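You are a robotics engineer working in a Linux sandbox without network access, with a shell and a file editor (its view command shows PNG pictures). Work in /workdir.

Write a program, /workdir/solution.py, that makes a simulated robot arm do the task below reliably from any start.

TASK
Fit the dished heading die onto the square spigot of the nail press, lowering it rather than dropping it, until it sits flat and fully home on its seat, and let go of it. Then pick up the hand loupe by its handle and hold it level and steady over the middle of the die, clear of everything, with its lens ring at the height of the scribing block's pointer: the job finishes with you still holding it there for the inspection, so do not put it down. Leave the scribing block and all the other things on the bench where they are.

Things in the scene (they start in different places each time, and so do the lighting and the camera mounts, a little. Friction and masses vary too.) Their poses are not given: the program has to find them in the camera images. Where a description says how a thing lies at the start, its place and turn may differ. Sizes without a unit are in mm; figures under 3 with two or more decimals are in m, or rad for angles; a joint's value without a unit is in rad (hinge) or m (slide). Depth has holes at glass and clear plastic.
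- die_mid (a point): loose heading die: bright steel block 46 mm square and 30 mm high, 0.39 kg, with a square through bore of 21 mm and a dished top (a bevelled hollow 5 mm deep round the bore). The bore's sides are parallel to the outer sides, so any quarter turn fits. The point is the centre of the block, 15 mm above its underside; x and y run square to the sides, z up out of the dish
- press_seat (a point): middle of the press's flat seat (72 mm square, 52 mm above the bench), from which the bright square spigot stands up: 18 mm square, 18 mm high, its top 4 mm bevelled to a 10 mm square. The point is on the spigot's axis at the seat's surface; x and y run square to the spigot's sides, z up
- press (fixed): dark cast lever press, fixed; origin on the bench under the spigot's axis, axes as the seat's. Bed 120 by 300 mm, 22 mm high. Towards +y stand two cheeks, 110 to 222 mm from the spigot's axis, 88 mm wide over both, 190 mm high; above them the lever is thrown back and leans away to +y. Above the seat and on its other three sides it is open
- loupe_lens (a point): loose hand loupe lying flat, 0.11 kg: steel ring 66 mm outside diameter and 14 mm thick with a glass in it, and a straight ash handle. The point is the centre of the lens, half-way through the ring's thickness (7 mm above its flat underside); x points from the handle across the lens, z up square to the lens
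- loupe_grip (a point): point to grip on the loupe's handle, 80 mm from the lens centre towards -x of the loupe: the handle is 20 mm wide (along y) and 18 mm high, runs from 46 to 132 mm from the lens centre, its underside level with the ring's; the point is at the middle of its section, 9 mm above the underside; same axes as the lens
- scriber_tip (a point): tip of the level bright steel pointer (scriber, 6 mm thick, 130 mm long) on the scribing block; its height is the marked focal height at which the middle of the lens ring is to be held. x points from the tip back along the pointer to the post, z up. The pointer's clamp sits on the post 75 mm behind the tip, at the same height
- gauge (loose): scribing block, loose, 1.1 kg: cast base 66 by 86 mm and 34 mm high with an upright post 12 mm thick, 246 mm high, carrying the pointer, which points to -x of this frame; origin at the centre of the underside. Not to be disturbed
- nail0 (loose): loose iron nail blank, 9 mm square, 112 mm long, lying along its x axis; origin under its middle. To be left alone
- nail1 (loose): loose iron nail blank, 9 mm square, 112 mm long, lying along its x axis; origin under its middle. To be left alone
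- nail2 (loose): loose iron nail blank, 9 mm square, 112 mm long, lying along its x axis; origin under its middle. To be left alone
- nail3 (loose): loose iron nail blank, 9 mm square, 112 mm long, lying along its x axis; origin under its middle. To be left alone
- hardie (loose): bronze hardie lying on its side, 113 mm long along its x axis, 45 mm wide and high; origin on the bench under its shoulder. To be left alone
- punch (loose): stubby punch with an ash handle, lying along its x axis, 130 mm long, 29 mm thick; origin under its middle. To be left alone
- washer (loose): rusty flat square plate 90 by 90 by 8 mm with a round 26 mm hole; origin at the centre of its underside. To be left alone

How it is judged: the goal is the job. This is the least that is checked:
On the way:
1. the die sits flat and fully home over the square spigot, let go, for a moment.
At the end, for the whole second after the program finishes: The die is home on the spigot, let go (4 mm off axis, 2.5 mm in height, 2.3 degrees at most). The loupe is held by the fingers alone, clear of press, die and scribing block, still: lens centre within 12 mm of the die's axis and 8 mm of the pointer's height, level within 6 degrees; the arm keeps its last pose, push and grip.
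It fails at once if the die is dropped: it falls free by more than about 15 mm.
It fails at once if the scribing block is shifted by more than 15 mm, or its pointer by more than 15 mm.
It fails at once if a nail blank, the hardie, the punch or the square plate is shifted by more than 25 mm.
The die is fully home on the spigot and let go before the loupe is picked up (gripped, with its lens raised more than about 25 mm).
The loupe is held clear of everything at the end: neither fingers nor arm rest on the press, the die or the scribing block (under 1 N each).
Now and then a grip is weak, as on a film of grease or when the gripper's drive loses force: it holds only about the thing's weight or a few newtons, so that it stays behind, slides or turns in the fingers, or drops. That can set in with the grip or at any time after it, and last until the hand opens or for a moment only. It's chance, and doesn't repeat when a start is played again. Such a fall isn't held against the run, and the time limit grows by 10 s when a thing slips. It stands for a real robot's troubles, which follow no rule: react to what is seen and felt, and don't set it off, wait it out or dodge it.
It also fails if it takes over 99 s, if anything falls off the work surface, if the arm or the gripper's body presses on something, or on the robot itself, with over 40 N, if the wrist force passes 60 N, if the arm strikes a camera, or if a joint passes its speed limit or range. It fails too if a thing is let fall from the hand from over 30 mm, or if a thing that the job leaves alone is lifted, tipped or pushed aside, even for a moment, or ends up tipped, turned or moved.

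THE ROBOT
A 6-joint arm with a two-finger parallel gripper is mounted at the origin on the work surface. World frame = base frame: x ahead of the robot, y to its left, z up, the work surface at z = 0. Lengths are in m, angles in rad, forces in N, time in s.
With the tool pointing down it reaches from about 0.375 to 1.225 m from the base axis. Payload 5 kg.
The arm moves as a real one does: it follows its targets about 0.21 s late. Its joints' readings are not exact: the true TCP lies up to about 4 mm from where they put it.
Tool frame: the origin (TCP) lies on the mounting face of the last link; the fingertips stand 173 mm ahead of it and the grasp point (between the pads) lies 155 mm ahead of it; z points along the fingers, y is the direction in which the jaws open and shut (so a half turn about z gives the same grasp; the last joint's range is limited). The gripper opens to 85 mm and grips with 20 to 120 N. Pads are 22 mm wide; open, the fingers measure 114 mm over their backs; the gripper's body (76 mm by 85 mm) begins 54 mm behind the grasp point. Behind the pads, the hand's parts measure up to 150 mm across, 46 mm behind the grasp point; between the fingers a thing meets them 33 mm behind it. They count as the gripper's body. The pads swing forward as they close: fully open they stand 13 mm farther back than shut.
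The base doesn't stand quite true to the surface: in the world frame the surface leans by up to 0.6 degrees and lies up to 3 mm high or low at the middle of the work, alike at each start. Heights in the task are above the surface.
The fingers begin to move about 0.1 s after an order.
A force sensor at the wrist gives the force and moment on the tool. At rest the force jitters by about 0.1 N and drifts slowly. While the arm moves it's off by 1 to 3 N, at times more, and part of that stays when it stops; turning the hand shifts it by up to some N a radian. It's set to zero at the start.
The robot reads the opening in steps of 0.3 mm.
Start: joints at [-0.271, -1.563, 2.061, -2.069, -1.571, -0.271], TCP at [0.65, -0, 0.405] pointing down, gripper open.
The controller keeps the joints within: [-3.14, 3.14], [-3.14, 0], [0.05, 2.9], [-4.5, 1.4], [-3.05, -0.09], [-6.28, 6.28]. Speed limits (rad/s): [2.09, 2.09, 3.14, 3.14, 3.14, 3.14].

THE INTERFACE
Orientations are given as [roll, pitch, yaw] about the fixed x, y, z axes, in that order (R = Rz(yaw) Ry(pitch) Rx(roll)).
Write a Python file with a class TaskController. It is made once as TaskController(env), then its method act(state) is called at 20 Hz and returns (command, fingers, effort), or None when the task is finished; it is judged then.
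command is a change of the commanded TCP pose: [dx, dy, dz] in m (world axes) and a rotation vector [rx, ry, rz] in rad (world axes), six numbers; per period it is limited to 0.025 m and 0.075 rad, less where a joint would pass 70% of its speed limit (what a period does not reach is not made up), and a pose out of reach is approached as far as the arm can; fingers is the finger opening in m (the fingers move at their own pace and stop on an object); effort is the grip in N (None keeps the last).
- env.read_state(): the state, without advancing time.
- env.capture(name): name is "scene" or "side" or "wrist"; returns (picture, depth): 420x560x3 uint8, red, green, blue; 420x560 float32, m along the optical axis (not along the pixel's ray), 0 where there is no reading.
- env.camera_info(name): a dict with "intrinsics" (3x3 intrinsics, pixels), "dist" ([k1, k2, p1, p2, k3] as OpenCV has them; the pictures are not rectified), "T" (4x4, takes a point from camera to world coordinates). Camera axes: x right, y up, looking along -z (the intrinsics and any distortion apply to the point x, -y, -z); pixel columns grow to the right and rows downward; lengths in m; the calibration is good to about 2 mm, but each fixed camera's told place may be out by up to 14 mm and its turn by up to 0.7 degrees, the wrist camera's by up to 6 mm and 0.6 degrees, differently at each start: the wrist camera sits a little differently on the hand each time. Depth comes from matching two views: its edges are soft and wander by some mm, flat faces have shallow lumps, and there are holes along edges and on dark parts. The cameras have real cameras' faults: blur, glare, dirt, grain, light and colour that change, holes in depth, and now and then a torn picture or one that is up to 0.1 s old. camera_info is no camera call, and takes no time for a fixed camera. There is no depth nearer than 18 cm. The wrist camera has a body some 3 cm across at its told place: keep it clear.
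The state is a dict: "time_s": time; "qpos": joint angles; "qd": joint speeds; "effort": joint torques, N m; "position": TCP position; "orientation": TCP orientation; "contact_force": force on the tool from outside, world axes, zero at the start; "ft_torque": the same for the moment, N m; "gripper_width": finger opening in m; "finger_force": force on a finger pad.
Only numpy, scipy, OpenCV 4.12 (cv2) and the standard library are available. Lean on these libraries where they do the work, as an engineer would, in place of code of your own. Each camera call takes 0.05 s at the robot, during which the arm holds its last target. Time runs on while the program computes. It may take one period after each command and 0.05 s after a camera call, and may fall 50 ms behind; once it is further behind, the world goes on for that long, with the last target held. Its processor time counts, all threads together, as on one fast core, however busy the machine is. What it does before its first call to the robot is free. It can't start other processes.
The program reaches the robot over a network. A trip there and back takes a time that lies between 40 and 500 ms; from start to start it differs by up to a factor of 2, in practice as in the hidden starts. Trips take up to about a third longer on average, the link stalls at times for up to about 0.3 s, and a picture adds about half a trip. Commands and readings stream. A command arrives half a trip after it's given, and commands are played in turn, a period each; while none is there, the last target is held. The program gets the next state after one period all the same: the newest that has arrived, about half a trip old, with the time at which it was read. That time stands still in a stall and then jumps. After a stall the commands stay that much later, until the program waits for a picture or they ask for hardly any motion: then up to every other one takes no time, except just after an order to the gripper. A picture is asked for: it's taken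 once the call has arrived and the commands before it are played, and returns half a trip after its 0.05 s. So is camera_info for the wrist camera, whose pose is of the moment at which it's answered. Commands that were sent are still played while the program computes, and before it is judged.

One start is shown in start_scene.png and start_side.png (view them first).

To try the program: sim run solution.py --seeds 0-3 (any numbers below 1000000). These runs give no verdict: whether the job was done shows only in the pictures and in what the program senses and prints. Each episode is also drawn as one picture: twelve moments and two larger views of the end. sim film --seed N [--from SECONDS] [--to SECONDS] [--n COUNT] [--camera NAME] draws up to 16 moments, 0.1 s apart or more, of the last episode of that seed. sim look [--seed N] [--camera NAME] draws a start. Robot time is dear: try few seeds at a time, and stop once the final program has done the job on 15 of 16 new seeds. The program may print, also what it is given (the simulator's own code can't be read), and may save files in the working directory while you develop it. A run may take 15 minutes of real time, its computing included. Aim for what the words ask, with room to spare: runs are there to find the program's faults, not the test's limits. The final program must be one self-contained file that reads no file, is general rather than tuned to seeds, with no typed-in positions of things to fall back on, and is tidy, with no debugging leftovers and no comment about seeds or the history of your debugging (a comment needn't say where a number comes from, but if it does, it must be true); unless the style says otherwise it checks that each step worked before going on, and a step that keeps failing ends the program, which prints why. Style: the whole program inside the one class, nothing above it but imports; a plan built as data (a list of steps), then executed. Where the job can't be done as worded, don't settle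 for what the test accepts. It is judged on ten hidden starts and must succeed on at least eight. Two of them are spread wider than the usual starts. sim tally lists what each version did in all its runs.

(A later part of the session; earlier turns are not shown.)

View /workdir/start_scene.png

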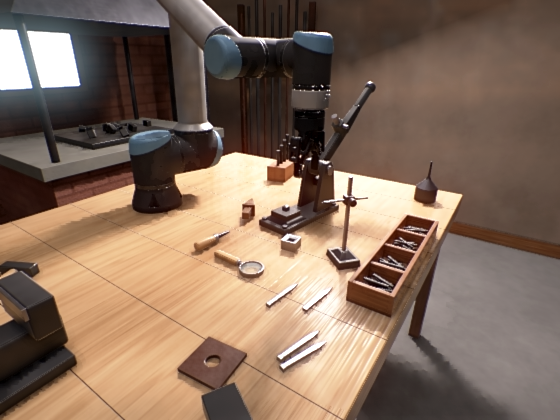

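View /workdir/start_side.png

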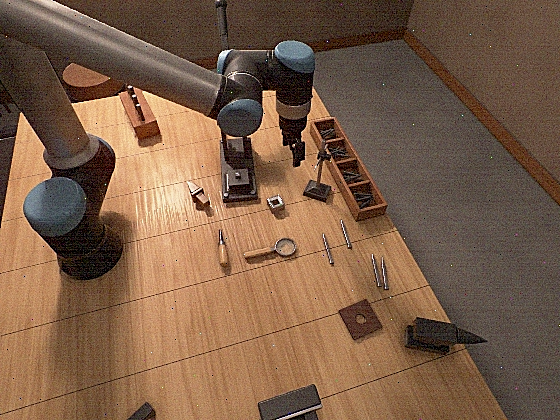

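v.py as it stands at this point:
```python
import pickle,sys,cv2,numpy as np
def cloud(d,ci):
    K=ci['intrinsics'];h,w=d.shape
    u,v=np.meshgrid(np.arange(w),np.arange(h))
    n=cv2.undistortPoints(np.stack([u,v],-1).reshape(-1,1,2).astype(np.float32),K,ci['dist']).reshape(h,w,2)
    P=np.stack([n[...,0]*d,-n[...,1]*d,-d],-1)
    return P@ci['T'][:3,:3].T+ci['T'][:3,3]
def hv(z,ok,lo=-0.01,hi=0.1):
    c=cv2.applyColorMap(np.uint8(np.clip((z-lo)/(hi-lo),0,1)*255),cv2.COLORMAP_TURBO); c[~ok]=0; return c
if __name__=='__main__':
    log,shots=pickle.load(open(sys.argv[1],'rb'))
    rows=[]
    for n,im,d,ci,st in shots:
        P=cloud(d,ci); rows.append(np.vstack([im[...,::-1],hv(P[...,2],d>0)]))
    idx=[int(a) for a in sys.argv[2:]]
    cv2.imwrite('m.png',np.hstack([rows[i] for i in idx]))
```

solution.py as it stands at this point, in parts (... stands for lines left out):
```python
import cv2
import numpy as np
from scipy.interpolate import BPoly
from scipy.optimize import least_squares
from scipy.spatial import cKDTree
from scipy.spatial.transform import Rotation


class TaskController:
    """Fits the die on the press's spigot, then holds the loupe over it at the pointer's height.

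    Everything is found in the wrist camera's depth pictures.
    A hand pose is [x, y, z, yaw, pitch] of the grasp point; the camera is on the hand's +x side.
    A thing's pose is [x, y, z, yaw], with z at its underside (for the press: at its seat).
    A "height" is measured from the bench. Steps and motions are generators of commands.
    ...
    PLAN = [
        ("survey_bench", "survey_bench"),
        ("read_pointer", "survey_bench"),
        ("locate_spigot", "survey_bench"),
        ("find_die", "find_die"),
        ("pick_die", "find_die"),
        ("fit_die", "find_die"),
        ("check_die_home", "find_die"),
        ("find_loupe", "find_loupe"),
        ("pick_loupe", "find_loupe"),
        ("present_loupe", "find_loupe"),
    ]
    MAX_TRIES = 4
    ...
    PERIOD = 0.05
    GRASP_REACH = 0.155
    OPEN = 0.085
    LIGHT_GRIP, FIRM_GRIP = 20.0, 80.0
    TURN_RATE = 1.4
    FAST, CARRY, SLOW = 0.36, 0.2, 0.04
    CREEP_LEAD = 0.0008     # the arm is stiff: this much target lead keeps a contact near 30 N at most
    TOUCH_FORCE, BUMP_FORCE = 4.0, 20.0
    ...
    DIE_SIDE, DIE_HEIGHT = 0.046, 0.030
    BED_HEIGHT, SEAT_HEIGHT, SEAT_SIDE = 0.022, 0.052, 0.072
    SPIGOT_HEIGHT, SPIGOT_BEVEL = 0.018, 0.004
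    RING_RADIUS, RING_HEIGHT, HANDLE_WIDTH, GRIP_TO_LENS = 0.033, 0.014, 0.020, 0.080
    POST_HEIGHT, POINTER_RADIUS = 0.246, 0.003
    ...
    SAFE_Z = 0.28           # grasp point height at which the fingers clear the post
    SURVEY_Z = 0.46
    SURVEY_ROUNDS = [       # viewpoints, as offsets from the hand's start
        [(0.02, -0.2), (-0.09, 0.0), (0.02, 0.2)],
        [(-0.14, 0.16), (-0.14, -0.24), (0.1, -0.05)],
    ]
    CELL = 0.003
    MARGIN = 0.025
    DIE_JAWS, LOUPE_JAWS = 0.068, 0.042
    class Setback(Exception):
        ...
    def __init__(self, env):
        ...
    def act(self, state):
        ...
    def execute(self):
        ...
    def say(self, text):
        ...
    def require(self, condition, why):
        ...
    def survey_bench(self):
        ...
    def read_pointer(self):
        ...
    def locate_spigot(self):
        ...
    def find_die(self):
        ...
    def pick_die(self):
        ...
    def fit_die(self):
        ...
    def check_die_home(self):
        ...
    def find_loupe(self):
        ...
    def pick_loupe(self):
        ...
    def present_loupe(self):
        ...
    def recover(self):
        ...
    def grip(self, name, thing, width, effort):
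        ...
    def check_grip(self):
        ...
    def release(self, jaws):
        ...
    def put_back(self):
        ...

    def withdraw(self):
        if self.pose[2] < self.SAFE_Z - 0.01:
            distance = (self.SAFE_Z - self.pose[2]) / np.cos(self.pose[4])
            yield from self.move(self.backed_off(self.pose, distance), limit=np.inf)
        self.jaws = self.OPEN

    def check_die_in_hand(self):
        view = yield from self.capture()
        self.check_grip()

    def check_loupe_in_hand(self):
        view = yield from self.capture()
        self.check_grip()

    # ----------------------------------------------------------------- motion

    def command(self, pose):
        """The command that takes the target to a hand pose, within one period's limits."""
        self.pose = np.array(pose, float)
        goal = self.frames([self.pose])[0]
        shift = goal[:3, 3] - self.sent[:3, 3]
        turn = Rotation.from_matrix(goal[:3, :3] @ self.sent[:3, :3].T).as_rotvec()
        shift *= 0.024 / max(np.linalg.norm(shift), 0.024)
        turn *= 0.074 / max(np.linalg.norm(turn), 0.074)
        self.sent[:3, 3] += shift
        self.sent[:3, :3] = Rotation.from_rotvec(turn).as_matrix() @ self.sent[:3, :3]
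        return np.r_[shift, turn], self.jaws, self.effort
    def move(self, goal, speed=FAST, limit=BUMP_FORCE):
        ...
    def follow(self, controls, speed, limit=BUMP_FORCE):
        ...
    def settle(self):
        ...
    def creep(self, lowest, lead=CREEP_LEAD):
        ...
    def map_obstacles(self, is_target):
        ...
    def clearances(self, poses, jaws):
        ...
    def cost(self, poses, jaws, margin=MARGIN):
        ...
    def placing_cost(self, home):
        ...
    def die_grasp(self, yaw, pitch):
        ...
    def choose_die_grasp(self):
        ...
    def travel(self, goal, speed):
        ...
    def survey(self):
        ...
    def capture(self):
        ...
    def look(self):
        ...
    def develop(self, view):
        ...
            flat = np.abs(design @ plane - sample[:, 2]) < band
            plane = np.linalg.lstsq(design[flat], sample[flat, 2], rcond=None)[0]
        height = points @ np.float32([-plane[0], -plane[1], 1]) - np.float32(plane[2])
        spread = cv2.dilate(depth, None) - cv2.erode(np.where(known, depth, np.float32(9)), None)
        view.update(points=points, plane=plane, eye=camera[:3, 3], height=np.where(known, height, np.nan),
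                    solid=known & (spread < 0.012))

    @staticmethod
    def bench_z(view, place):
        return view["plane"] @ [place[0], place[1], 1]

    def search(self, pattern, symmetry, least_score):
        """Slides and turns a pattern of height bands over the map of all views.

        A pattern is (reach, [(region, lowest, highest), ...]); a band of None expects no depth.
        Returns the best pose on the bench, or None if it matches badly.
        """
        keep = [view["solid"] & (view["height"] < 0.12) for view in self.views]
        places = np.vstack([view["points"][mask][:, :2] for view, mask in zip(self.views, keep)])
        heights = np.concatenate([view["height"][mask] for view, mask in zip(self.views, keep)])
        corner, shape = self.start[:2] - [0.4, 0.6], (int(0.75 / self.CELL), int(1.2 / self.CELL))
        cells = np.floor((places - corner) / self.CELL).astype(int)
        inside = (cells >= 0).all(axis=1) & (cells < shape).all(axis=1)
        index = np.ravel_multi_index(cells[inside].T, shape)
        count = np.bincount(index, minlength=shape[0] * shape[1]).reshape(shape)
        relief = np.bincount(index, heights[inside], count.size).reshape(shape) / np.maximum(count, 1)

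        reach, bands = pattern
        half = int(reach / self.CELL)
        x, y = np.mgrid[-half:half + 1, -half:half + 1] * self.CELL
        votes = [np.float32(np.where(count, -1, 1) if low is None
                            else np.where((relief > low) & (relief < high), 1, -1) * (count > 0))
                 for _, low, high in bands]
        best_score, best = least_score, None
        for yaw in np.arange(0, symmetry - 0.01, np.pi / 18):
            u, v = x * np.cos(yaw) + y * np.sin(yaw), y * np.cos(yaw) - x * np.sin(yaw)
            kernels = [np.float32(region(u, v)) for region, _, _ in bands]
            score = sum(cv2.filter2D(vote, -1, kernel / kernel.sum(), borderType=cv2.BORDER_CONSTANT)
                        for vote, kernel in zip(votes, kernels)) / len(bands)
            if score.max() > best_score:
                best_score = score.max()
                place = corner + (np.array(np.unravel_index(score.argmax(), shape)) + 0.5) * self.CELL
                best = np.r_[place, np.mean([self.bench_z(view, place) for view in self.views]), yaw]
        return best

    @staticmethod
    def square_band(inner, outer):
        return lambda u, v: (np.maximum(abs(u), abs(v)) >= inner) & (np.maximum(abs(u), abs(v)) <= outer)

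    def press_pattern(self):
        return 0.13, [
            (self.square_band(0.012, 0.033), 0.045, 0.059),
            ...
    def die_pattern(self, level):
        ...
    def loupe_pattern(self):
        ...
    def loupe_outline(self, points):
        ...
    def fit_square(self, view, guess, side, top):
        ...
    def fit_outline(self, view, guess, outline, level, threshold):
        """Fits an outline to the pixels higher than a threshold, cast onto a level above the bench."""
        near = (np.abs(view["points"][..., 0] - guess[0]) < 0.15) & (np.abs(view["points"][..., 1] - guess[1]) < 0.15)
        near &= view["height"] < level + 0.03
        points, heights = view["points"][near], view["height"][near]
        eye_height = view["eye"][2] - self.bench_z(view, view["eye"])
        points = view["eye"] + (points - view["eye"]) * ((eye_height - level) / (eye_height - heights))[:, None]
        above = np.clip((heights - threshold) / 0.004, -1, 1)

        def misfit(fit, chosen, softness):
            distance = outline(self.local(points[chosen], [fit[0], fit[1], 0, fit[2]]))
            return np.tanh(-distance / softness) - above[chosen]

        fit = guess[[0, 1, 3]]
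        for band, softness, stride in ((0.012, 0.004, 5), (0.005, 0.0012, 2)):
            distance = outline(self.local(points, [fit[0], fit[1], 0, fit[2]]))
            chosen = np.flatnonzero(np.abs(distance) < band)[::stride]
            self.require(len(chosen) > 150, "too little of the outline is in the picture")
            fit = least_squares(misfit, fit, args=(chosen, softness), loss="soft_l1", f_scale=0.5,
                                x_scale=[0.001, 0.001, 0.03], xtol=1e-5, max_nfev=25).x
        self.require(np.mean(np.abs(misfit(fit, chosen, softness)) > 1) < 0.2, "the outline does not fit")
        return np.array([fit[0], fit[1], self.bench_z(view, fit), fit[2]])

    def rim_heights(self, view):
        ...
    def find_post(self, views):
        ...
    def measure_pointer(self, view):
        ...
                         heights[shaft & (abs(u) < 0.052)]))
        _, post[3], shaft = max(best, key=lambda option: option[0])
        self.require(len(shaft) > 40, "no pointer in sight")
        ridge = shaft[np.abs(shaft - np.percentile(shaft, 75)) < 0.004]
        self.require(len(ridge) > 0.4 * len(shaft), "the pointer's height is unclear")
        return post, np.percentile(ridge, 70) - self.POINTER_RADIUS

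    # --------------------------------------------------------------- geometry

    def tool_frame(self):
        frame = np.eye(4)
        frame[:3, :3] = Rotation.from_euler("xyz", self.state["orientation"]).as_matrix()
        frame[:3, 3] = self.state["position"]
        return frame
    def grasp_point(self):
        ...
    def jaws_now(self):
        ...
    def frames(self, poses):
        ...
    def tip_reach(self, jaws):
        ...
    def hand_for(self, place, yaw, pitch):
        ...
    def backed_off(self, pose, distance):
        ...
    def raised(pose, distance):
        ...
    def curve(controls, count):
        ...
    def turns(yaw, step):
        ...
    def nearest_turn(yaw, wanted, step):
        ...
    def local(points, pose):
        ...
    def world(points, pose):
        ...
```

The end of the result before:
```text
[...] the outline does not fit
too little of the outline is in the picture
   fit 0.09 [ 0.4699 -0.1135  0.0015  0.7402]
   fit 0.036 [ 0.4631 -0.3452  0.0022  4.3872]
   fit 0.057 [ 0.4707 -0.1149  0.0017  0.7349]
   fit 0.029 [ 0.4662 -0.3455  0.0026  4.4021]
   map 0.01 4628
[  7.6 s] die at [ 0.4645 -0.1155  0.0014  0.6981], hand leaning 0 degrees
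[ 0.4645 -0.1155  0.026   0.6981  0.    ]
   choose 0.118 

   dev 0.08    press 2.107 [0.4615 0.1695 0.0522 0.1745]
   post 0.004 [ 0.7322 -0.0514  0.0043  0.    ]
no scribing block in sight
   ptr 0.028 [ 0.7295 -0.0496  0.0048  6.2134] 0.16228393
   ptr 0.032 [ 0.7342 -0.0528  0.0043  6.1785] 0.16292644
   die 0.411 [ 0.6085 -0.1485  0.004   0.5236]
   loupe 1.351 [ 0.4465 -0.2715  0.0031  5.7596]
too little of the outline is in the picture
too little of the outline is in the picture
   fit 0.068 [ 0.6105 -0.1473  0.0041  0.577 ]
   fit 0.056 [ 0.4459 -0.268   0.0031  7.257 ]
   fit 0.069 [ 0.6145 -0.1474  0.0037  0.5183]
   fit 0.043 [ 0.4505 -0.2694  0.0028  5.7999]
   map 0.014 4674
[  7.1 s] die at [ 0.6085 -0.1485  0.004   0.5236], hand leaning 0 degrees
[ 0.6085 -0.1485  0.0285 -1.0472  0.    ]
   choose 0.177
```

```bash
cd /workdir; python3 - <<'E'
s=open('solution.py').read()
a=s.index("        best_score, best = least_score, None"); b=s.index("    @staticmethod\n    def square_band")
s=s[:a]+'''        yaws = np.arange(0, symmetry - 0.01, np.pi / 18)
        turned = [(x * np.cos(yaw) + y * np.sin(yaw), y * np.cos(yaw) - x * np.sin(yaw)) for yaw in yaws]
        kernels = np.float32([[region(u, v) for u, v in turned] for region, _, _ in bands])
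        kernels /= kernels.sum(axis=(2, 3), keepdims=True) * len(bands)

        # Shortlist places with the pattern averaged over all turns, then try every turn there.
        rough = sum(cv2.filter2D(vote, -1, kernel.mean(axis=0), borderType=cv2.BORDER_CONSTANT)
                    for vote, kernel in zip(votes, kernels))
        peaks = np.where(rough == cv2.dilate(rough, np.ones((7, 7))), rough, -1)
        chosen = np.zeros(shape, np.uint8)
        chosen.flat[np.argsort(-peaks, axis=None)[:20]] = 1
        rows, columns = np.nonzero(cv2.dilate(chosen, np.ones((5, 5))))
        scores = sum(np.tensordot(sliding_window_view(np.pad(vote, half), x.shape)[rows, columns], kernel,
                                  axes=([1, 2], [1, 2])) for vote, kernel in zip(votes, kernels))
        spot, turn = np.unravel_index(scores.argmax(), scores.shape)
        if scores[spot, turn] < least_score:
            return None
        place = corner + (np.array([rows[spot], columns[spot]]) + 0.5) * self.CELL
        return np.r_[place, np.mean([self.bench_z(view, place) for view in self.views]), yaws[turn]]

'''+s[b:]
s=s.replace("import numpy as np\n","import numpy as np\nfrom numpy.lib.stride_tricks import sliding_window_view\n")
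s=s.replace('''        self.require(np.mean(np.abs(misfit(fit, chosen, softness)) > 1) < 0.2, "the outline does not fit")''','''        self.require(np.mean(np.abs(misfit(fit, chosen, softness)) > 1) < 0.2
                     and np.linalg.norm(fit[:2] - guess[:2]) < 0.025, "the outline does not fit")''')
open('solution.py','w').write(s)
E
OMP_NUM_THREADS=1 python3 off.py | grep -E "press|die |loupe"
cat > tail.py <<'E'


import pickle, copy
class Rec:
    def __init__(s, env): s.env=env; s.shots=[]
    def read_state(s): return s.env.read_state()
    def camera_info(s,n): return s.env.camera_info(n)
    def capture(s,n):
        im,d=s.env.capture(n); c=s.c
        s.shots.append(dict(n=n,im=im,depth=d,st=s.env.read_state(),mount=c.mount.copy(),held=copy.deepcopy(c.held),pose=c.pose.copy(),ci=s.env.camera_info(n) if n!='wrist' else None))
        return im,d
class TaskController(Base):
    def __init__(s, env):
        r=Rec(env); r.c=s; s.log=[]; s.msgs=[]; s.info=env.camera_info('wrist')
        super().__init__(r); s.id=np.random.default_rng().integers(10**6); print('id',s.id)
        print=None if False else None
    def say(s,t): super().say(t)
    def dump(s):
        pickle.dump(dict(log=s.log,shots=s.env.shots,info=s.info,**{k:getattr(s,k) for k in 'press gauge die loupe pointer_height bench_fix mount'.split()}),open(f'/workdir/data/r{s.id}.pkl','wb'))
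    def act(s,st):
        o=super().act(st); s.log.append((st,s.pose.copy(),s.jaws,s.effort,bool(s.held)))
        if o is None:
            s.env.capture('scene'); s.env.capture('side'); s.dump()
        return o
E
sed -i '/print=None/d' tail.py
cat > mk.sh <<'E'
sed 's/^class TaskController:/class Base:/' solution.py > dev.py; cat tail.py >> dev.py
E
sh mk.sh; sim run dev.py --seeds 1-2
```

```text
   dev 0.122    press 0.295 [0.4645 0.1035 0.0588 6.1087]
   die 0.191 [ 0.4855 -0.1185  0.0065  0.1745]
   loupe 0.292 [ 0.4225 -0.1995  0.0058  3.3161]
[  7.8 s] die at [ 0.4855 -0.1185  0.0065  0.1745], hand leaning 0 degrees
   dev 0.092    press 0.263 [0.5965 0.2085 0.0555 0.    ]
   die 0.187 [ 0.5155 -0.1515  0.0016  0.3491]
   loupe 0.275 [ 0.5425 -0.2475  0.0016  1.0472]
[  7.5 s] die at [ 0.5155 -0.1515  0.0016  0.3491], hand leaning 0 degrees
   dev 0.086    press 0.273 [0.5815 0.3135 0.0467 6.1087]
   die 0.173 [ 0.4675  0.0195 -0.0061  1.3963]
   loupe 0.223 [ 0.4585 -0.1455 -0.0058  0.8727]
[  7.9 s] die at [ 0.4675  0.0195 -0.0061  1.3963], hand leaning 0 degrees
   dev 0.085    press 0.264 [0.4945 0.1515 0.0459 6.1087]
   die 0.153 [ 0.6145 -0.1425 -0.0051  0.3491]
   loupe 0.221 [ 0.5245 -0.2775 -0.0062  1.7453]
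[  7.6 s] die at [ 0.6145 -0.1425 -0.0051  0.3491], hand leaning 0 degrees
   dev 0.079    press 0.256 [0.5905 0.2445 0.0532 6.1087]
   die 0.178 [ 0.4645 -0.1155  0.0014  0.6981]
   loupe 0.255 [ 0.4615 -0.3435  0.0021  4.3633]
[  7.6 s] die at [ 0.4645 -0.1155  0.0014  0.6981], hand leaning 0 degrees
   dev 0.095    press 0.281 [0.4615 0.1695 0.0522 0.1745]
   die 0.191 [ 0.6085 -0.1485  0.004   0.5236]
   loupe 0.242 [ 0.4465 -0.2715  0.0031  5.7596]
[  7.1 s] die at [ 0.6085 -0.1485  0.004   0.5236], hand leaning 0 degrees
seed 1: ran (53.81 s, 0.48 s of it while the program computed)
  peaks (forces smoothed over 0.04 s; joint_speed as a share of its limit): {'wrist_N': 18.1, 'joint_speed': 0.44}
  printed:
    id 86382
    [  8.9 s] pointer 157.0 mm above the bench
    [ 14.7 s] spigot at [0.6152 0.2976 0.0543 0.251 ]
    [ 14.7 s] die at [0.5995 0.0075 0.0032 1.3963], hand leaning 0 degrees
    [ 33.2 s] die down, +0.7 mm from the expected height
    [ 35.6 s] die 1.0 mm off the axis, rim [-0.2 -0.4 -0.  -0.2] mm from home
    [ 44.4 s] bench felt +1.1 mm from the expected height
    [ 51.7 s] done: holding the loupe over the die
seed 2: ran (45.73 s, 0.51 s of it while the program computed)
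  peaks (forces smoothed over 0.04 s; joint_speed as a share of its limit): {'wrist_N': 23.42, 'joint_speed': 0.44}
  printed:
    id 456197
    [  8.1 s] pointer 191.1 mm above the bench
    [ 13.2 s] spigot at [0.5255 0.0781 0.0533 6.0109]
    [ 13.2 s] die at [ 0.6535 -0.0285  0.0034  1.0472], hand leaning 20 degrees
    [ 28.7 s] die down, +1.0 mm from the expected height
    [ 30.9 s] die 0.9 mm off the axis, rim [-0.5 -0.6 -0.3  0. ] mm from home
    [ 37.9 s] bench felt +2.3 mm from the expected height
    [ 43.9 s] done: holding the loupe over the die
seed 1 drawn, picture: /workdir/pics/film_12_1.png
seed 2 drawn, picture: /workdir/pics/film_12_2.png
2 run
```

View /workdir/pics/film_12_2.png

```bash
cd /workdir; cat > h.py <<'E'
import pickle,sys,cv2,numpy as np
from v import hv
rows=[]
for i in sys.argv[1:]:
    D=pickle.load(open(f'data/r{i}.pkl','rb'))
    S=[s for s in D['shots'] if s['held'] and s['n']=='wrist'][:4]
    rows.append(np.hstack([np.vstack([(255*(s['im'][...,::-1]/255)**0.6).astype('u1'),hv(s['depth'],s['depth']>0,0.15,0.4)]) for s in S]))
cv2.imwrite('m.png',cv2.resize(np.vstack(rows),None,fx=.85,fy=.85))
E
python3 h.py 86382 456197
```

View /workdir/m.png

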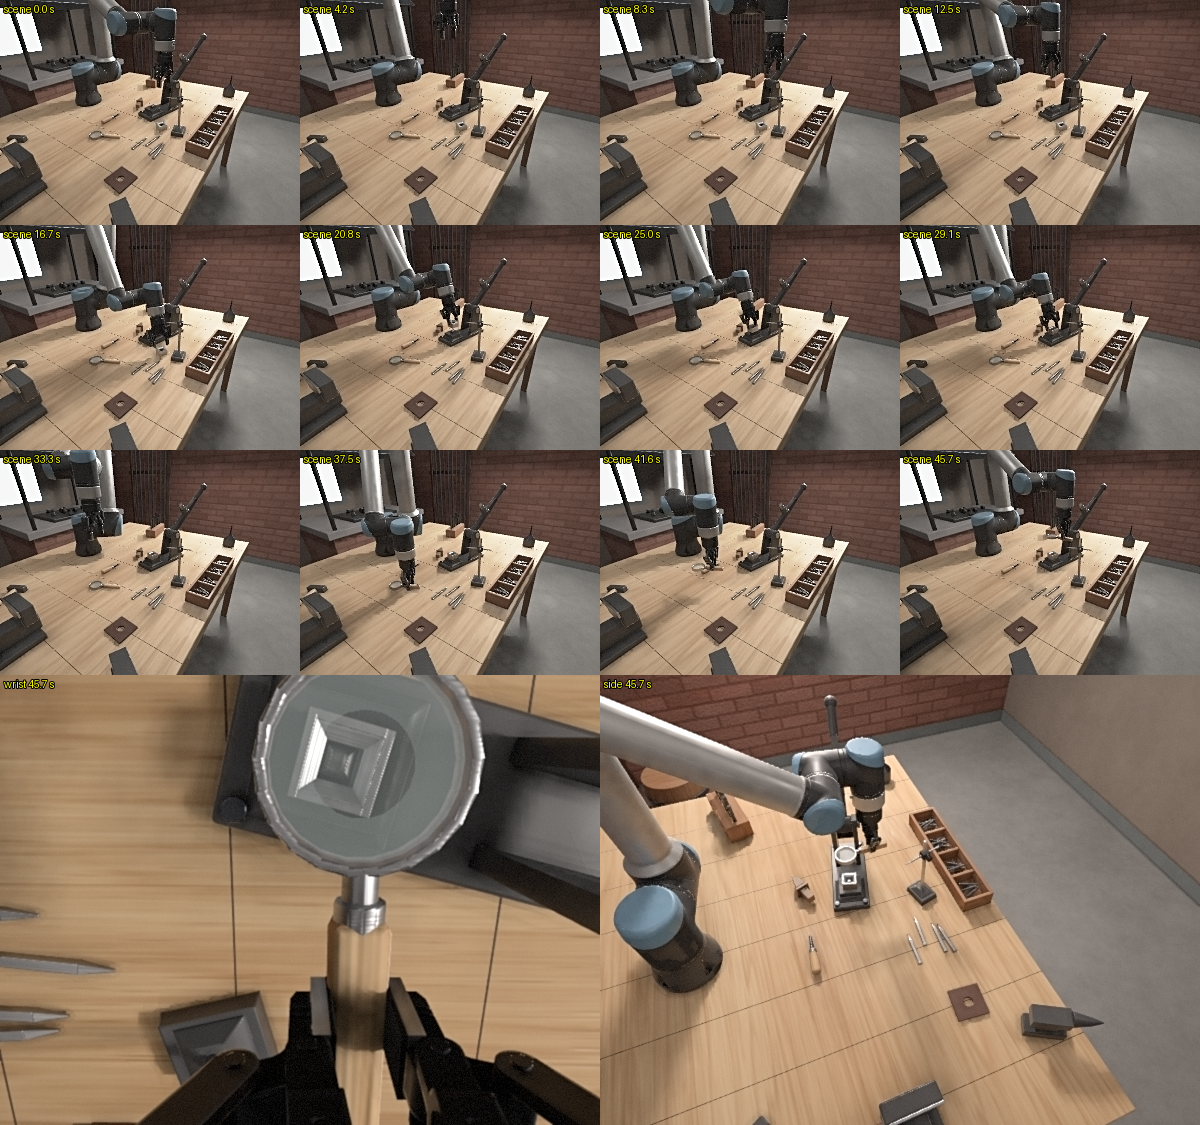

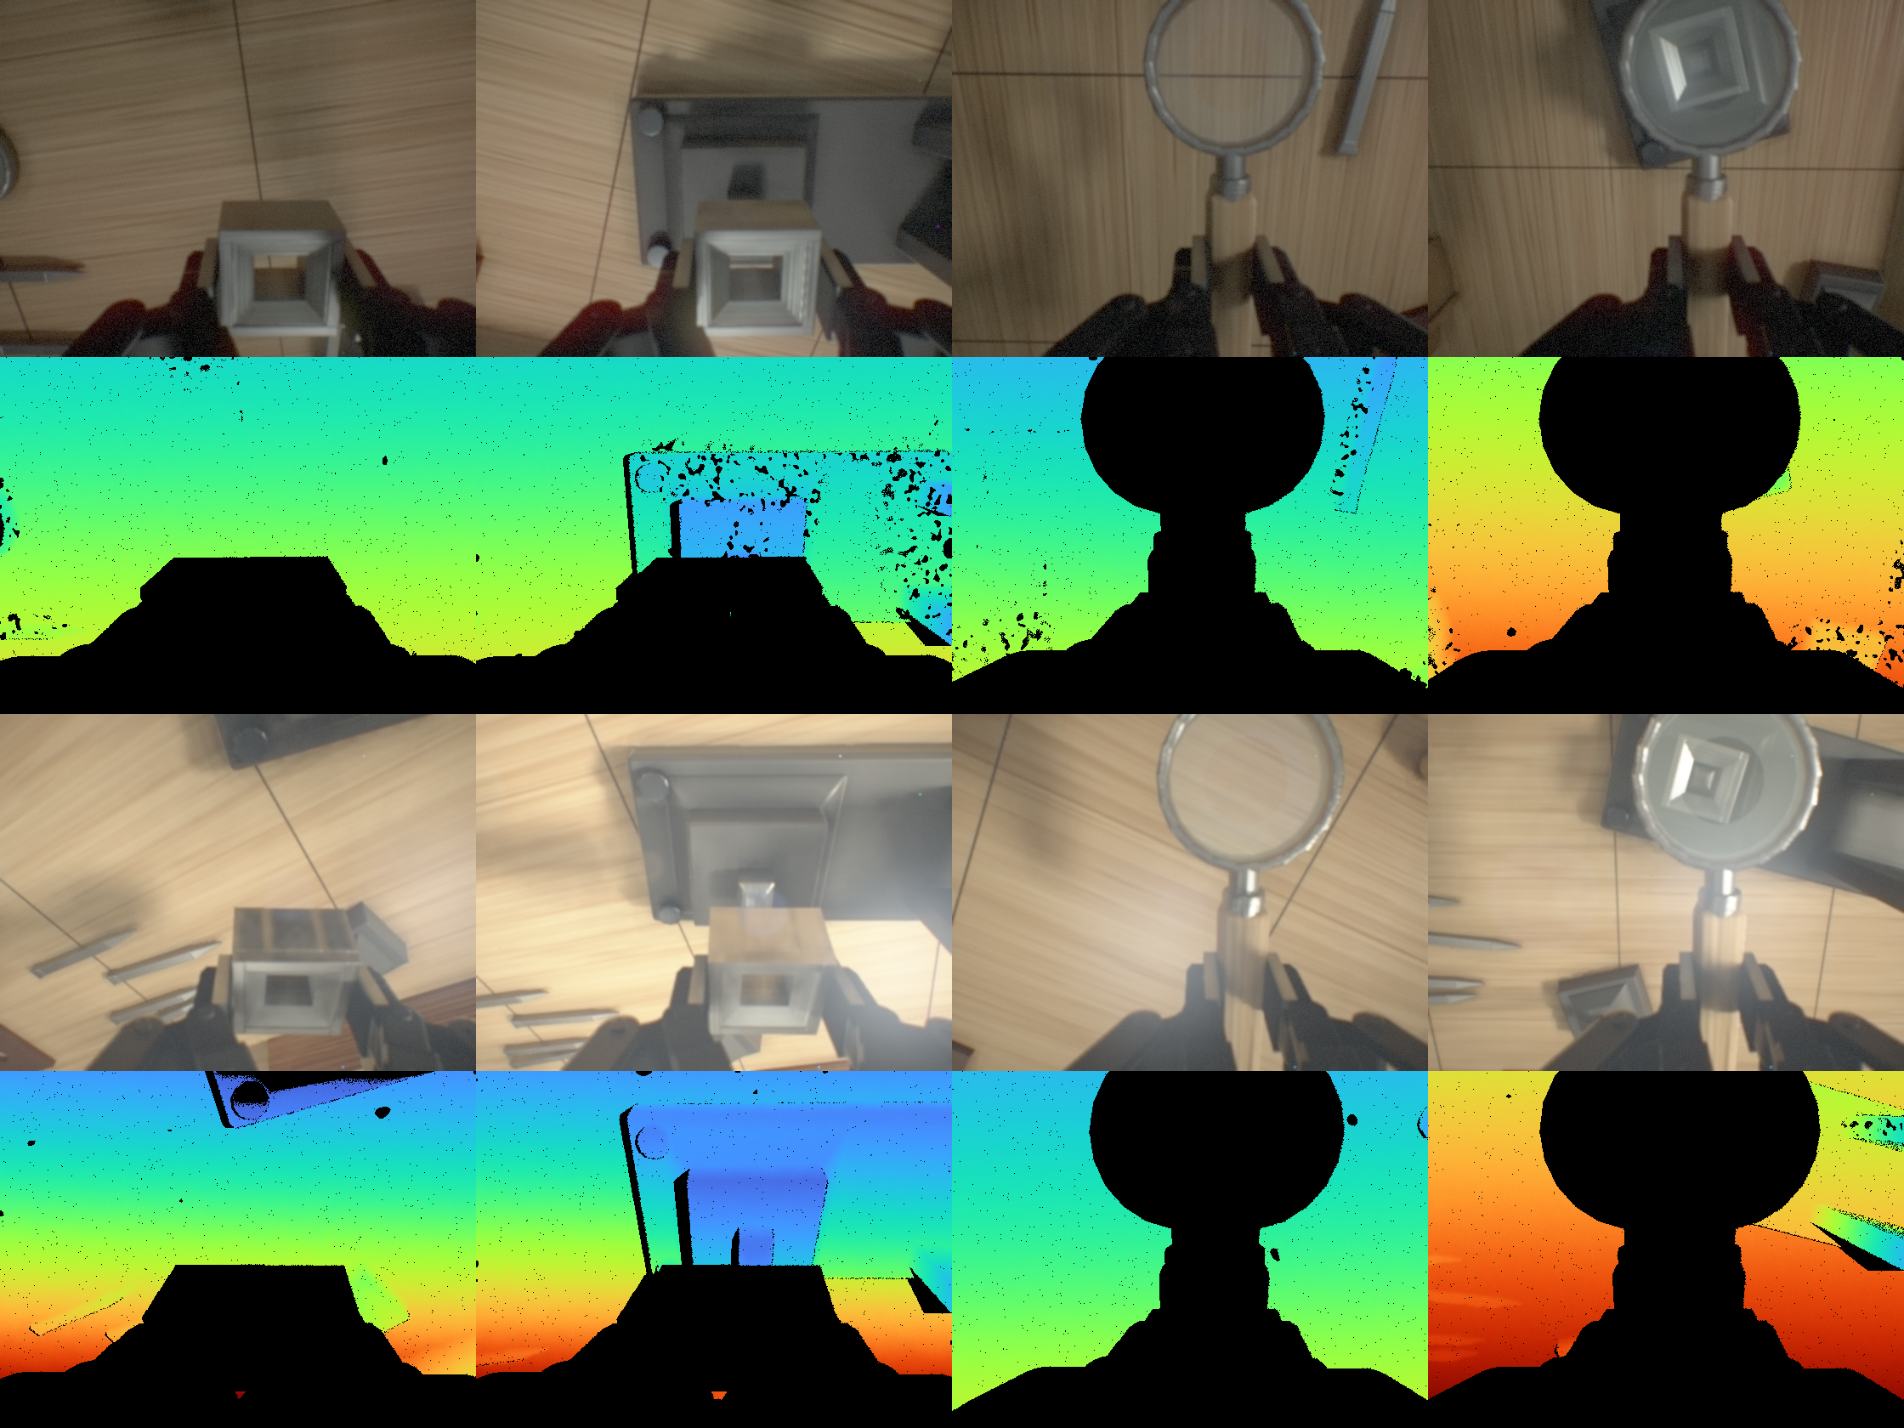

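```bash
cd /workdir; python3 - <<'E'
s=open('solution.py').read()
a=s.index("    def check_die_in_hand"); b=s.index("    # ----------------------------------------------------------------- motion")
s=s[:a]+'''    def check_die_in_hand(self):
        view = yield from self.capture()
        self.check_grip()
        slide = self.die_slide(view)
        self.say(f"die in hand: edges {(slide * 1000).round(1)} mm from where they belong")
        self.require(np.abs(slide).max() < 0.002, "the die has shifted in the fingers")

    def check_loupe_in_hand(self):
        view = yield from self.capture()
        self.check_grip()
        droop, along, across = self.loupe_slide(view)
        self.say(f"loupe in hand: droop {np.degrees(droop):.1f} degrees, slid {along * 1000:.1f}, {across * 1000:.1f} mm")
        self.require(abs(droop) < np.radians(3) and np.hypot(along, across) < 0.005,
                     "the loupe has shifted in the fingers")

'''+s[b:]
a=s.index("    # --------------------------------------------------------------- geometry")
s=s[:a]+'''    def silhouette_gauge(self, view):
        """A function giving how far points, in the hand's level axes, lie outside the held thing's silhouette.

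        The held thing is too near for depth, so it shows as a hole. Only the hole's upper and
        right edges are true: its left edge is widened by the stereo shadow.
        """
        hole = cv2.morphologyEx(np.uint8(view["depth"] == 0), cv2.MORPH_OPEN, np.ones((11, 11)))
        outside = cv2.distanceTransform(1 - hole, cv2.DIST_L2, 5) - cv2.distanceTransform(hole, cv2.DIST_L2, 5)
        to_camera = np.linalg.inv(self.frames([[0, 0, 0, 0, self.pose[4]]])[0] @ self.mount)

        def gauge(points):
            seen = (points @ to_camera[:3, :3].T + to_camera[:3, 3]) * [1, -1, -1]
            pixels = cv2.projectPoints(seen, np.zeros(3), np.zeros(3), self.intrinsics, self.distortion)[0][:, 0]
            gaps = map_coordinates(outside, pixels.T[::-1], order=1, mode="nearest", output=float)
            return gaps * seen[:, 2] / self.intrinsics[0, 0]
        return gauge

    def die_slide(self, view):
        """How far the held die's lower near edge and right near edge are from their places."""
        gauge, half = self.silhouette_gauge(view), self.DIE_SIDE / 2
        edges = [np.linspace([half, -0.8 * half, 0], [half, 0.8 * half, 0], 25),
                 np.linspace([half, -half, 0.004], [half, -half, self.DIE_HEIGHT - 0.004], 25)]
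        return np.array([np.median(gauge(edge + self.held["offset"])) for edge in edges])

    def loupe_slide(self, view):
        """The held loupe's droop about the pads, and its slide along and across them."""
        gauge = self.silhouette_gauge(view)
        angles = np.radians(np.linspace(-160, -50, 60))
        ring = np.c_[self.RING_RADIUS * np.cos(angles), self.RING_RADIUS * np.sin(angles), np.full(60, 0.011)]
        handle = np.linspace([-0.066, -self.HANDLE_WIDTH / 2, 0.013], [-0.054, -self.HANDLE_WIDTH / 2, 0.013], 20)
        pivot = self.held["offset"] + [-self.GRIP_TO_LENS, 0, 0.009]
        edge = np.vstack([ring, handle]) + self.held["offset"] - pivot

        def misfit(fit):
            return gauge(Rotation.from_euler("y", fit[0]).apply(edge) + pivot + [fit[1], fit[2], 0]) * 1000

        fit = least_squares(misfit, np.zeros(3), loss="soft_l1", f_scale=0.3, x_scale=[0.02, 0.001, 0.001],
                            max_nfev=40).x
        self.require(np.median(np.abs(misfit(fit))) < 0.8, "the loupe's outline is not where it belongs")
        return fit

'''+s[a:]
s=s.replace("from scipy.optimize","from scipy.ndimage import map_coordinates\nfrom scipy.optimize")
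open('solution.py','w').write(s)
E
cat > off2.py <<'E'
import pickle,sys,time,numpy as np
from solution import TaskController as TC
np.set_printoptions(precision=2,suppress=True)
def load(i):
    D=pickle.load(open(f'data/r{i}.pkl','rb'))
    class Env:
        def read_state(s): return D['log'][0][0]
        def camera_info(s,n): return D['info']
    return D,TC(Env())
if __name__=='__main__':
  for i in sys.argv[1:]:
    D,c=load(i); print(i,(D['mount'][:3,3]-c.mount[:3,3])*1000,D['bench_fix']*1000)
    for s in D['shots']:
        if s['held'] and s['n']=='wrist':
            c.mount,c.held,c.pose=s['mount'],s['held'],s['pose']; t=time.process_time()
            try: print('  ',s['held']['name'],c.die_slide(s)*1000 if s['held']['name']=='die' else c.loupe_slide(s)*[57.3,1000,1000],s['st']['gripper_width'],s['st']['finger_force'],s['st']['contact_force'],round(time.process_time()-t,3))
            except c.Setback as e: print(e)
E
python3 off2.py 86382 456197
python3 - <<'E'
import pickle,numpy as np
np.set_printoptions(precision=4,suppress=True,linewidth=200)
D=pickle.load(open('/workdir/data/r456197.pkl','rb'))
for st,p,j,e,h in D['log']:
    t=st['time_s']
    if 17<t<19 or 28<t<29.6 or 37.5<t<39.7: print(round(t,2),p[2].round(4),st['position'][2].round(4),st['contact_force'].round(1),round(st['gripper_width'],4),round(st['finger_force'],1),j)
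E
```

```text
86382 [ 1.23  2.98 -0.01] -0.2836794403819603
   die [-0.41  0.12] 0.045696 21.474545301543913 [-3.93  6.63 -4.01] 0.013
   die [-0.4   0.23] 0.045696 21.428815214821952 [-5.28  5.76 -3.84] 0.007
   loupe [ 4.64 -1.73  0.28] 0.017807999999999997 83.14648032188416 [ 0.86  5.56 -1.03] 0.037
   loupe [ 4.66 -1.77  0.25] 0.017807999999999997 83.16389322280884 [ 0.7   5.47 -1.02] 0.027
456197 [ 3.72 -0.71  0.  ] 0.8683456698693536
   die [0.36 0.49] 0.045696 21.05072993785143 [-2.24  1.78 -4.55] 0.006
   die [0.36 0.49] 0.045696 21.036173924803734 [-2.37  1.28 -4.18] 0.006
   loupe [ 0.7   0.31 -0.09] 0.018144 78.43596339225769 [-2.77  0.77 -1.2 ] 0.017
   loupe [ 0.6   0.33 -0.06] 0.018144 78.44806551933289 [-2.54  1.24 -1.18] 0.016
17.02 0.0293 0.1791 [-1.6  1.9 -0.8] 0.0679 0.0 0.068
17.07 0.0293 0.1777 [-2.   2.3 -0.9] 0.0679 0.0 0.068
17.12 0.0293 0.1768 [-2.   2.3 -0.6] 0.0679 0.0 0.068
17.17 0.0293 0.1761 [-2.5  1.8 -0.5] 0.0679 0.0 0.068
17.22 0.0293 0.1757 [-2.2  2.  -0.4] 0.0679 0.0 0.068
17.27 0.0293 0.1755 [-2.2  1.8 -0.6] 0.0679 0.0 0.0
17.32 0.0293 0.1753 [-2.3  1.9 -0.5] 0.0679 0.0 0.0
17.37 0.0293 0.1752 [-2.2  2.1 -0.3] 0.0679 0.0 0.0
17.42 0.0293 0.1751 [-2.2  2.  -0.4] 0.0679 0.0 0.0
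17.47 0.0293 0.1751 [-2.5  1.7 -0.5] 0.0679 0.0 0.0
17.52 0.0293 0.175 [-2.   1.8 -0.3] 0.0655 0.0 0.0
17.57 0.0293 0.175 [-2.1  1.9 -0.6] 0.0585 0.0 0.0
17.62 0.0293 0.175 [-2.3  1.9 -0.5] 0.0511 0.0 0.0
17.67 0.0293 0.1751 [-1.9  3.3 -1.6] 0.0457 21.1 0.0
17.72 0.0293 0.1751 [-2.3  1.8  2. ] 0.0457 21.7 0.0
17.77 0.0293 0.1751 [-2.2  1.9  1.8] 0.0457 21.6 0.0
17.82 0.0295 0.1751 [-2.2  1.6  1.8] 0.0457 21.6 0.0
17.87 0.0301 0.1751 [-2.1  2.   2. ] 0.0457 21.6 0.0
17.92 0.0316 0.1751 [-2.6  1.6  2.1] 0.0457 21.6 0.0
17.97 0.0346 0.1751 [-2.3  1.7  1.8] 0.0457 21.6 0.0
18.02 0.0391 0.1751 [-2.4  1.7  1.7] 0.0457 21.6 0.0
18.07 0.0453 0.1752 [-1.4  1.5 -0.2] 0.0457 21.3 0.0
18.12 0.0528 0.1752 [-1.5  1.8 -3.3] 0.0457 21.0 0.0
18.17 0.0612 0.1755 [-1.9  1.8 -4.5] 0.0457 21.0 0.0
18.22 0.0702 0.1765 [-1.7  1.9 -4.6] 0.0457 21.0 0.0
18.27 0.0793 0.1784 [-2.   1.9 -4.9] 0.0457 21.0 0.0
18.32 0.0884 0.1813 [-1.2  1.8 -5.1] 0.0457 21.0 0.0
18.37 0.0973 0.1855 [-1.7  1.5 -4.6] 0.0457 21.0 0.0
18.42 0.1058 0.1908 [-2.1  1.5 -5.1] 0.0457 21.0 0.0
18.47 0.1133 0.1972 [-1.6  2.1 -4.3] 0.0457 21.0 0.0
18.52 0.1195 0.2045 [-1.5  2.7 -5.6] 0.0457 21.0 0.0
18.57 0.124 0.2123 [-1.8  2.5 -5. ] 0.0457 21.0 0.0
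18.62 0.1269 0.2206 [-2.5  1.5 -4.4] 0.0457 21.0 0.0
18.67 0.1285 0.229 [-1.6  1.5 -4.2] 0.0457 21.0 0.0
18.72 0.1291 0.2372 [-1.8  2.2 -4.1] 0.0457 21.0 0.0
18.77 0.1292 0.245 [-1.5  2.2 -3.4] 0.0457 21.0 0.0
18.82 0.1292 0.2521 [-1.9  2.3 -3.3] 0.0457 21.1 0.0
18.87 0.1292 0.2581 [-1.9  2.  -3.5] 0.0457 21.1 0.0
18.92 0.1292 0.263 [-2.4  2.1 -3.4] 0.0457 21.1 0.0
18.97 0.1292 0.2666 [-2.2  2.5 -3.7] 0.0457 21.1 0.0
18.97 0.1292 0.2666 [-2.2  2.5 -3.7] 0.0457 21.1 0.0
18.97 0.1292 0.2666 [-2.2  2.5 -3.7] 0.0457 21.1 0.0
18.97 0.1292 0.2666 [-2.2  2.5 -3.7] 0.0457 21.1 0.0
28.01 0.0804 0.2269 [-2.3  1.6 -4. ] 0.0457 21.0 0.0
28.06 0.0803 0.2268 [-2.6  1.5 -4.1] 0.0457 21.0 0.0
28.11 0.0802 0.2267 [-2.5  1.5 -3.7] 0.0457 21.0 0.0
28.16 0.0801 0.2266 [-2.5  1.3 -4.3] 0.0457 21.0 0.0
28.21 0.08 0.2265 [-2.3  1.4 -3.9] 0.0457 21.0 0.0
28.26 0.0799 0.2264 [-2.4  1.5 -3.9] 0.0457 21.0 0.0
28.31 0.0797 0.2262 [-2.7  1.5 -3.9] 0.0457 21.0 0.0
28.36 0.0796 0.2261 [-2.6  1.6 -4. ] 0.0457 21.0 0.0
28.36 0.0796 0.2261 [-2.6  1.6 -4. ] 0.0457 21.0 0.0
28.46 0.0793 0.2258 [-2.2  1.5 -4. ] 0.0457 21.0 0.0
28.51 0.0792 0.2257 [-2.3  1.3 -4.1] 0.0457 21.0 0.0
28.56 0.0792 0.2256 [-2.7  1.7 -1.5] 0.0457 21.3 0.0
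28.6 0.0791 0.2256 [-3.   1.6 -0.3] 0.0457 21.4 0.0
28.66 0.0802 0.2256 [-3.   1.4  1.5] 0.0457 21.6 0.0
28.71 0.0802 0.2255 [-3.5  1.4  3.7] 0.0457 21.8 0.068
28.76 0.0802 0.2255 [-8.9  2.7 10.9] 0.0457 22.8 0.068
28.81 0.0802 0.2254 [-13.1   2.7  17.4] 0.0457 23.6 0.068
28.86 0.0802 0.2254 [-16.1   3.   21.4] 0.0457 24.2 0.068
28.91 0.0802 0.2254 [-11.4   2.5  14.4] 0.0457 23.3 0.068
28.96 0.0802 0.2255 [-5.   1.5  4.7] 0.0457 22.0 0.068
29.01 0.0802 0.2255 [-2.4  1.5 -0.3] 0.0514 0.0 0.068
29.06 0.0802 0.2256 [-2.4  1.6 -0.3] 0.0588 0.0 0.068
29.11 0.0808 0.2257 [-2.2  1.5 -0.3] 0.0659 0.0 0.068
29.16 0.0835 0.2257 [-2.   1.4 -0.4] 0.0679 0.0 0.068
29.21 0.0898 0.2258 [-2.4  1.4 -0.3] 0.0679 0.0 0.068
29.26 0.1002 0.2258 [-2.6  1.6 -0.1] 0.0679 0.0 0.068
29.31 0.1141 0.2258 [-2.1  1.5 -0.4] 0.0679 0.0 0.068
29.36 0.1302 0.2259 [-2.3  1.4 -0.6] 0.0679 0.0 0.068
29.41 0.1468 0.2263 [-2.2  1.3 -0.9] 0.0679 0.0 0.068
29.46 0.1635 0.2276 [-1.9  1.4 -1.4] 0.0679 0.0 0.068
29.51 0.1801 0.2304 [-1.9  1.6 -1.7] 0.0679 0.0 0.068
29.56 0.1968 0.2356 [-1.6  1.8 -1.5] 0.0679 0.0 0.068
37.54 0.0182 0.174 [-2.9  0.9  0.2] 0.042 0.0 0.042
37.59 0.0181 0.1739 [-2.6  0.6  0.2] 0.042 0.0 0.042
37.64 0.018 0.1738 [-2.7  0.8  0.2] 0.042 0.0 0.042
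37.69 0.0179 0.1737 [-2.8  0.6  0.2] 0.042 0.0 0.042
37.74 0.0178 0.1736 [-2.8  0.6  0.1] 0.042 0.0 0.042
37.79 0.0177 0.1735 [-2.5  0.7  0.5] 0.042 0.0 0.042
37.84 0.0176 0.1734 [-3.2  0.9  2.2] 0.042 1.1 0.042
37.89 0.0187 0.1734 [-4.5  1.9  5.5] 0.042 2.6 0.042
37.94 0.0187 0.1733 [-5.8  2.9  8.5] 0.042 4.1 0.042
37.99 0.019 0.1733 [-6.9  3.7 11.5] 0.042 5.7 0.042
38.04 0.0195 0.1732 [-8.1  4.8 14.7] 0.042 7.2 0.042
38.09 0.0203 0.1732 [-9.2  5.6 17.3] 0.042 8.6 0.042
38.14 0.021 0.1732 [-8.4  5.3 14.8] 0.042 7.3 0.042
38.19 0.0215 0.1733 [-6.   3.4  8.2] 0.042 4.1 0.042
38.24 0.0218 0.1734 [-3.8  1.4  2.3] 0.042 1.1 0.042
38.29 0.0218 0.1736 [-2.9  0.7 -0.1] 0.042 0.0 0.042
38.34 0.0218 0.1739 [-2.6  0.7  0.3] 0.042 0.0 0.042
38.39 0.0218 0.1743 [-2.8  0.8  0. ] 0.042 0.0 0.042
38.44 0.0218 0.1748 [-2.5  0.3  0.1] 0.042 0.0 0.042
38.49 0.0218 0.1753 [-2.8  0.1 -0.1] 0.042 0.0 0.042
38.54 0.0218 0.1758 [-2.7  0.8 -0.1] 0.042 0.0 0.042
38.59 0.0218 0.1761 [-2.5  0.7  0.2] 0.042 0.0 0.042
38.64 0.0218 0.1764 [-2.8  0.8 -0.1] 0.042 0.0 0.0
38.69 0.0218 0.1765 [-2.8  0.6  0. ] 0.042 0.0 0.0
38.74 0.0218 0.1766 [-2.7  0.8  0.1] 0.042 0.0 0.0
38.78 0.0218 0.1767 [-2.6  0.8  0.1] 0.042 0.0 0.0
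38.84 0.0218 0.1768 [-2.8  0.9 -0.1] 0.042 0.0 0.0
38.89 0.0218 0.1768 [-2.6  0.9 -0.2] 0.042 0.0 0.0
38.94 0.0218 0.1768 [-2.6  0.7  0.1] 0.036 0.0 0.0
38.99 0.0218 0.1768 [-2.8  0.6 -0. ] 0.0286 0.0 0.0
39.04 0.0218 0.1768 [-2.6  0.8 -0.2] 0.0212 0.0 0.0
39.09 0.0218 0.1771 [-3.2  1.6  4.9] 0.0181 79.4 0.0
39.14 0.0218 0.1771 [-3.1  1.1  5.5] 0.0181 79.2 0.0
39.19 0.0218 0.1771 [-2.8  1.1  5.5] 0.0181 79.2 0.0
39.24 0.022 0.1771 [-3.   0.8  5.6] 0.0181 79.2 0.0
39.29 0.0226 0.1771 [-2.9  0.9  5.5] 0.0181 79.2 0.0
39.34 0.0241 0.1771 [-2.8  1.1  5.4] 0.0181 79.2 0.0
39.39 0.027 0.1771 [-3.1  1.2  5.5] 0.0181 79.2 0.0
39.44 0.0315 0.1771 [-2.8  0.8  5.2] 0.0181 79.2 0.0
39.49 0.0376 0.1771 [-2.3  0.7  3.5] 0.0181 79.2 0.0
39.54 0.0451 0.1772 [-2.6  0.5  0.9] 0.0181 78.7 0.0
39.59 0.0535 0.1773 [-2.8  0.7 -1.4] 0.0181 78.4 0.0
39.64 0.0623 0.1779 [-2.7  0.5 -1.7] 0.0181 78.4 0.0
39.69 0.0713 0.1793 [-2.7  0.8 -1.6] 0.0181 78.4 0.0
```

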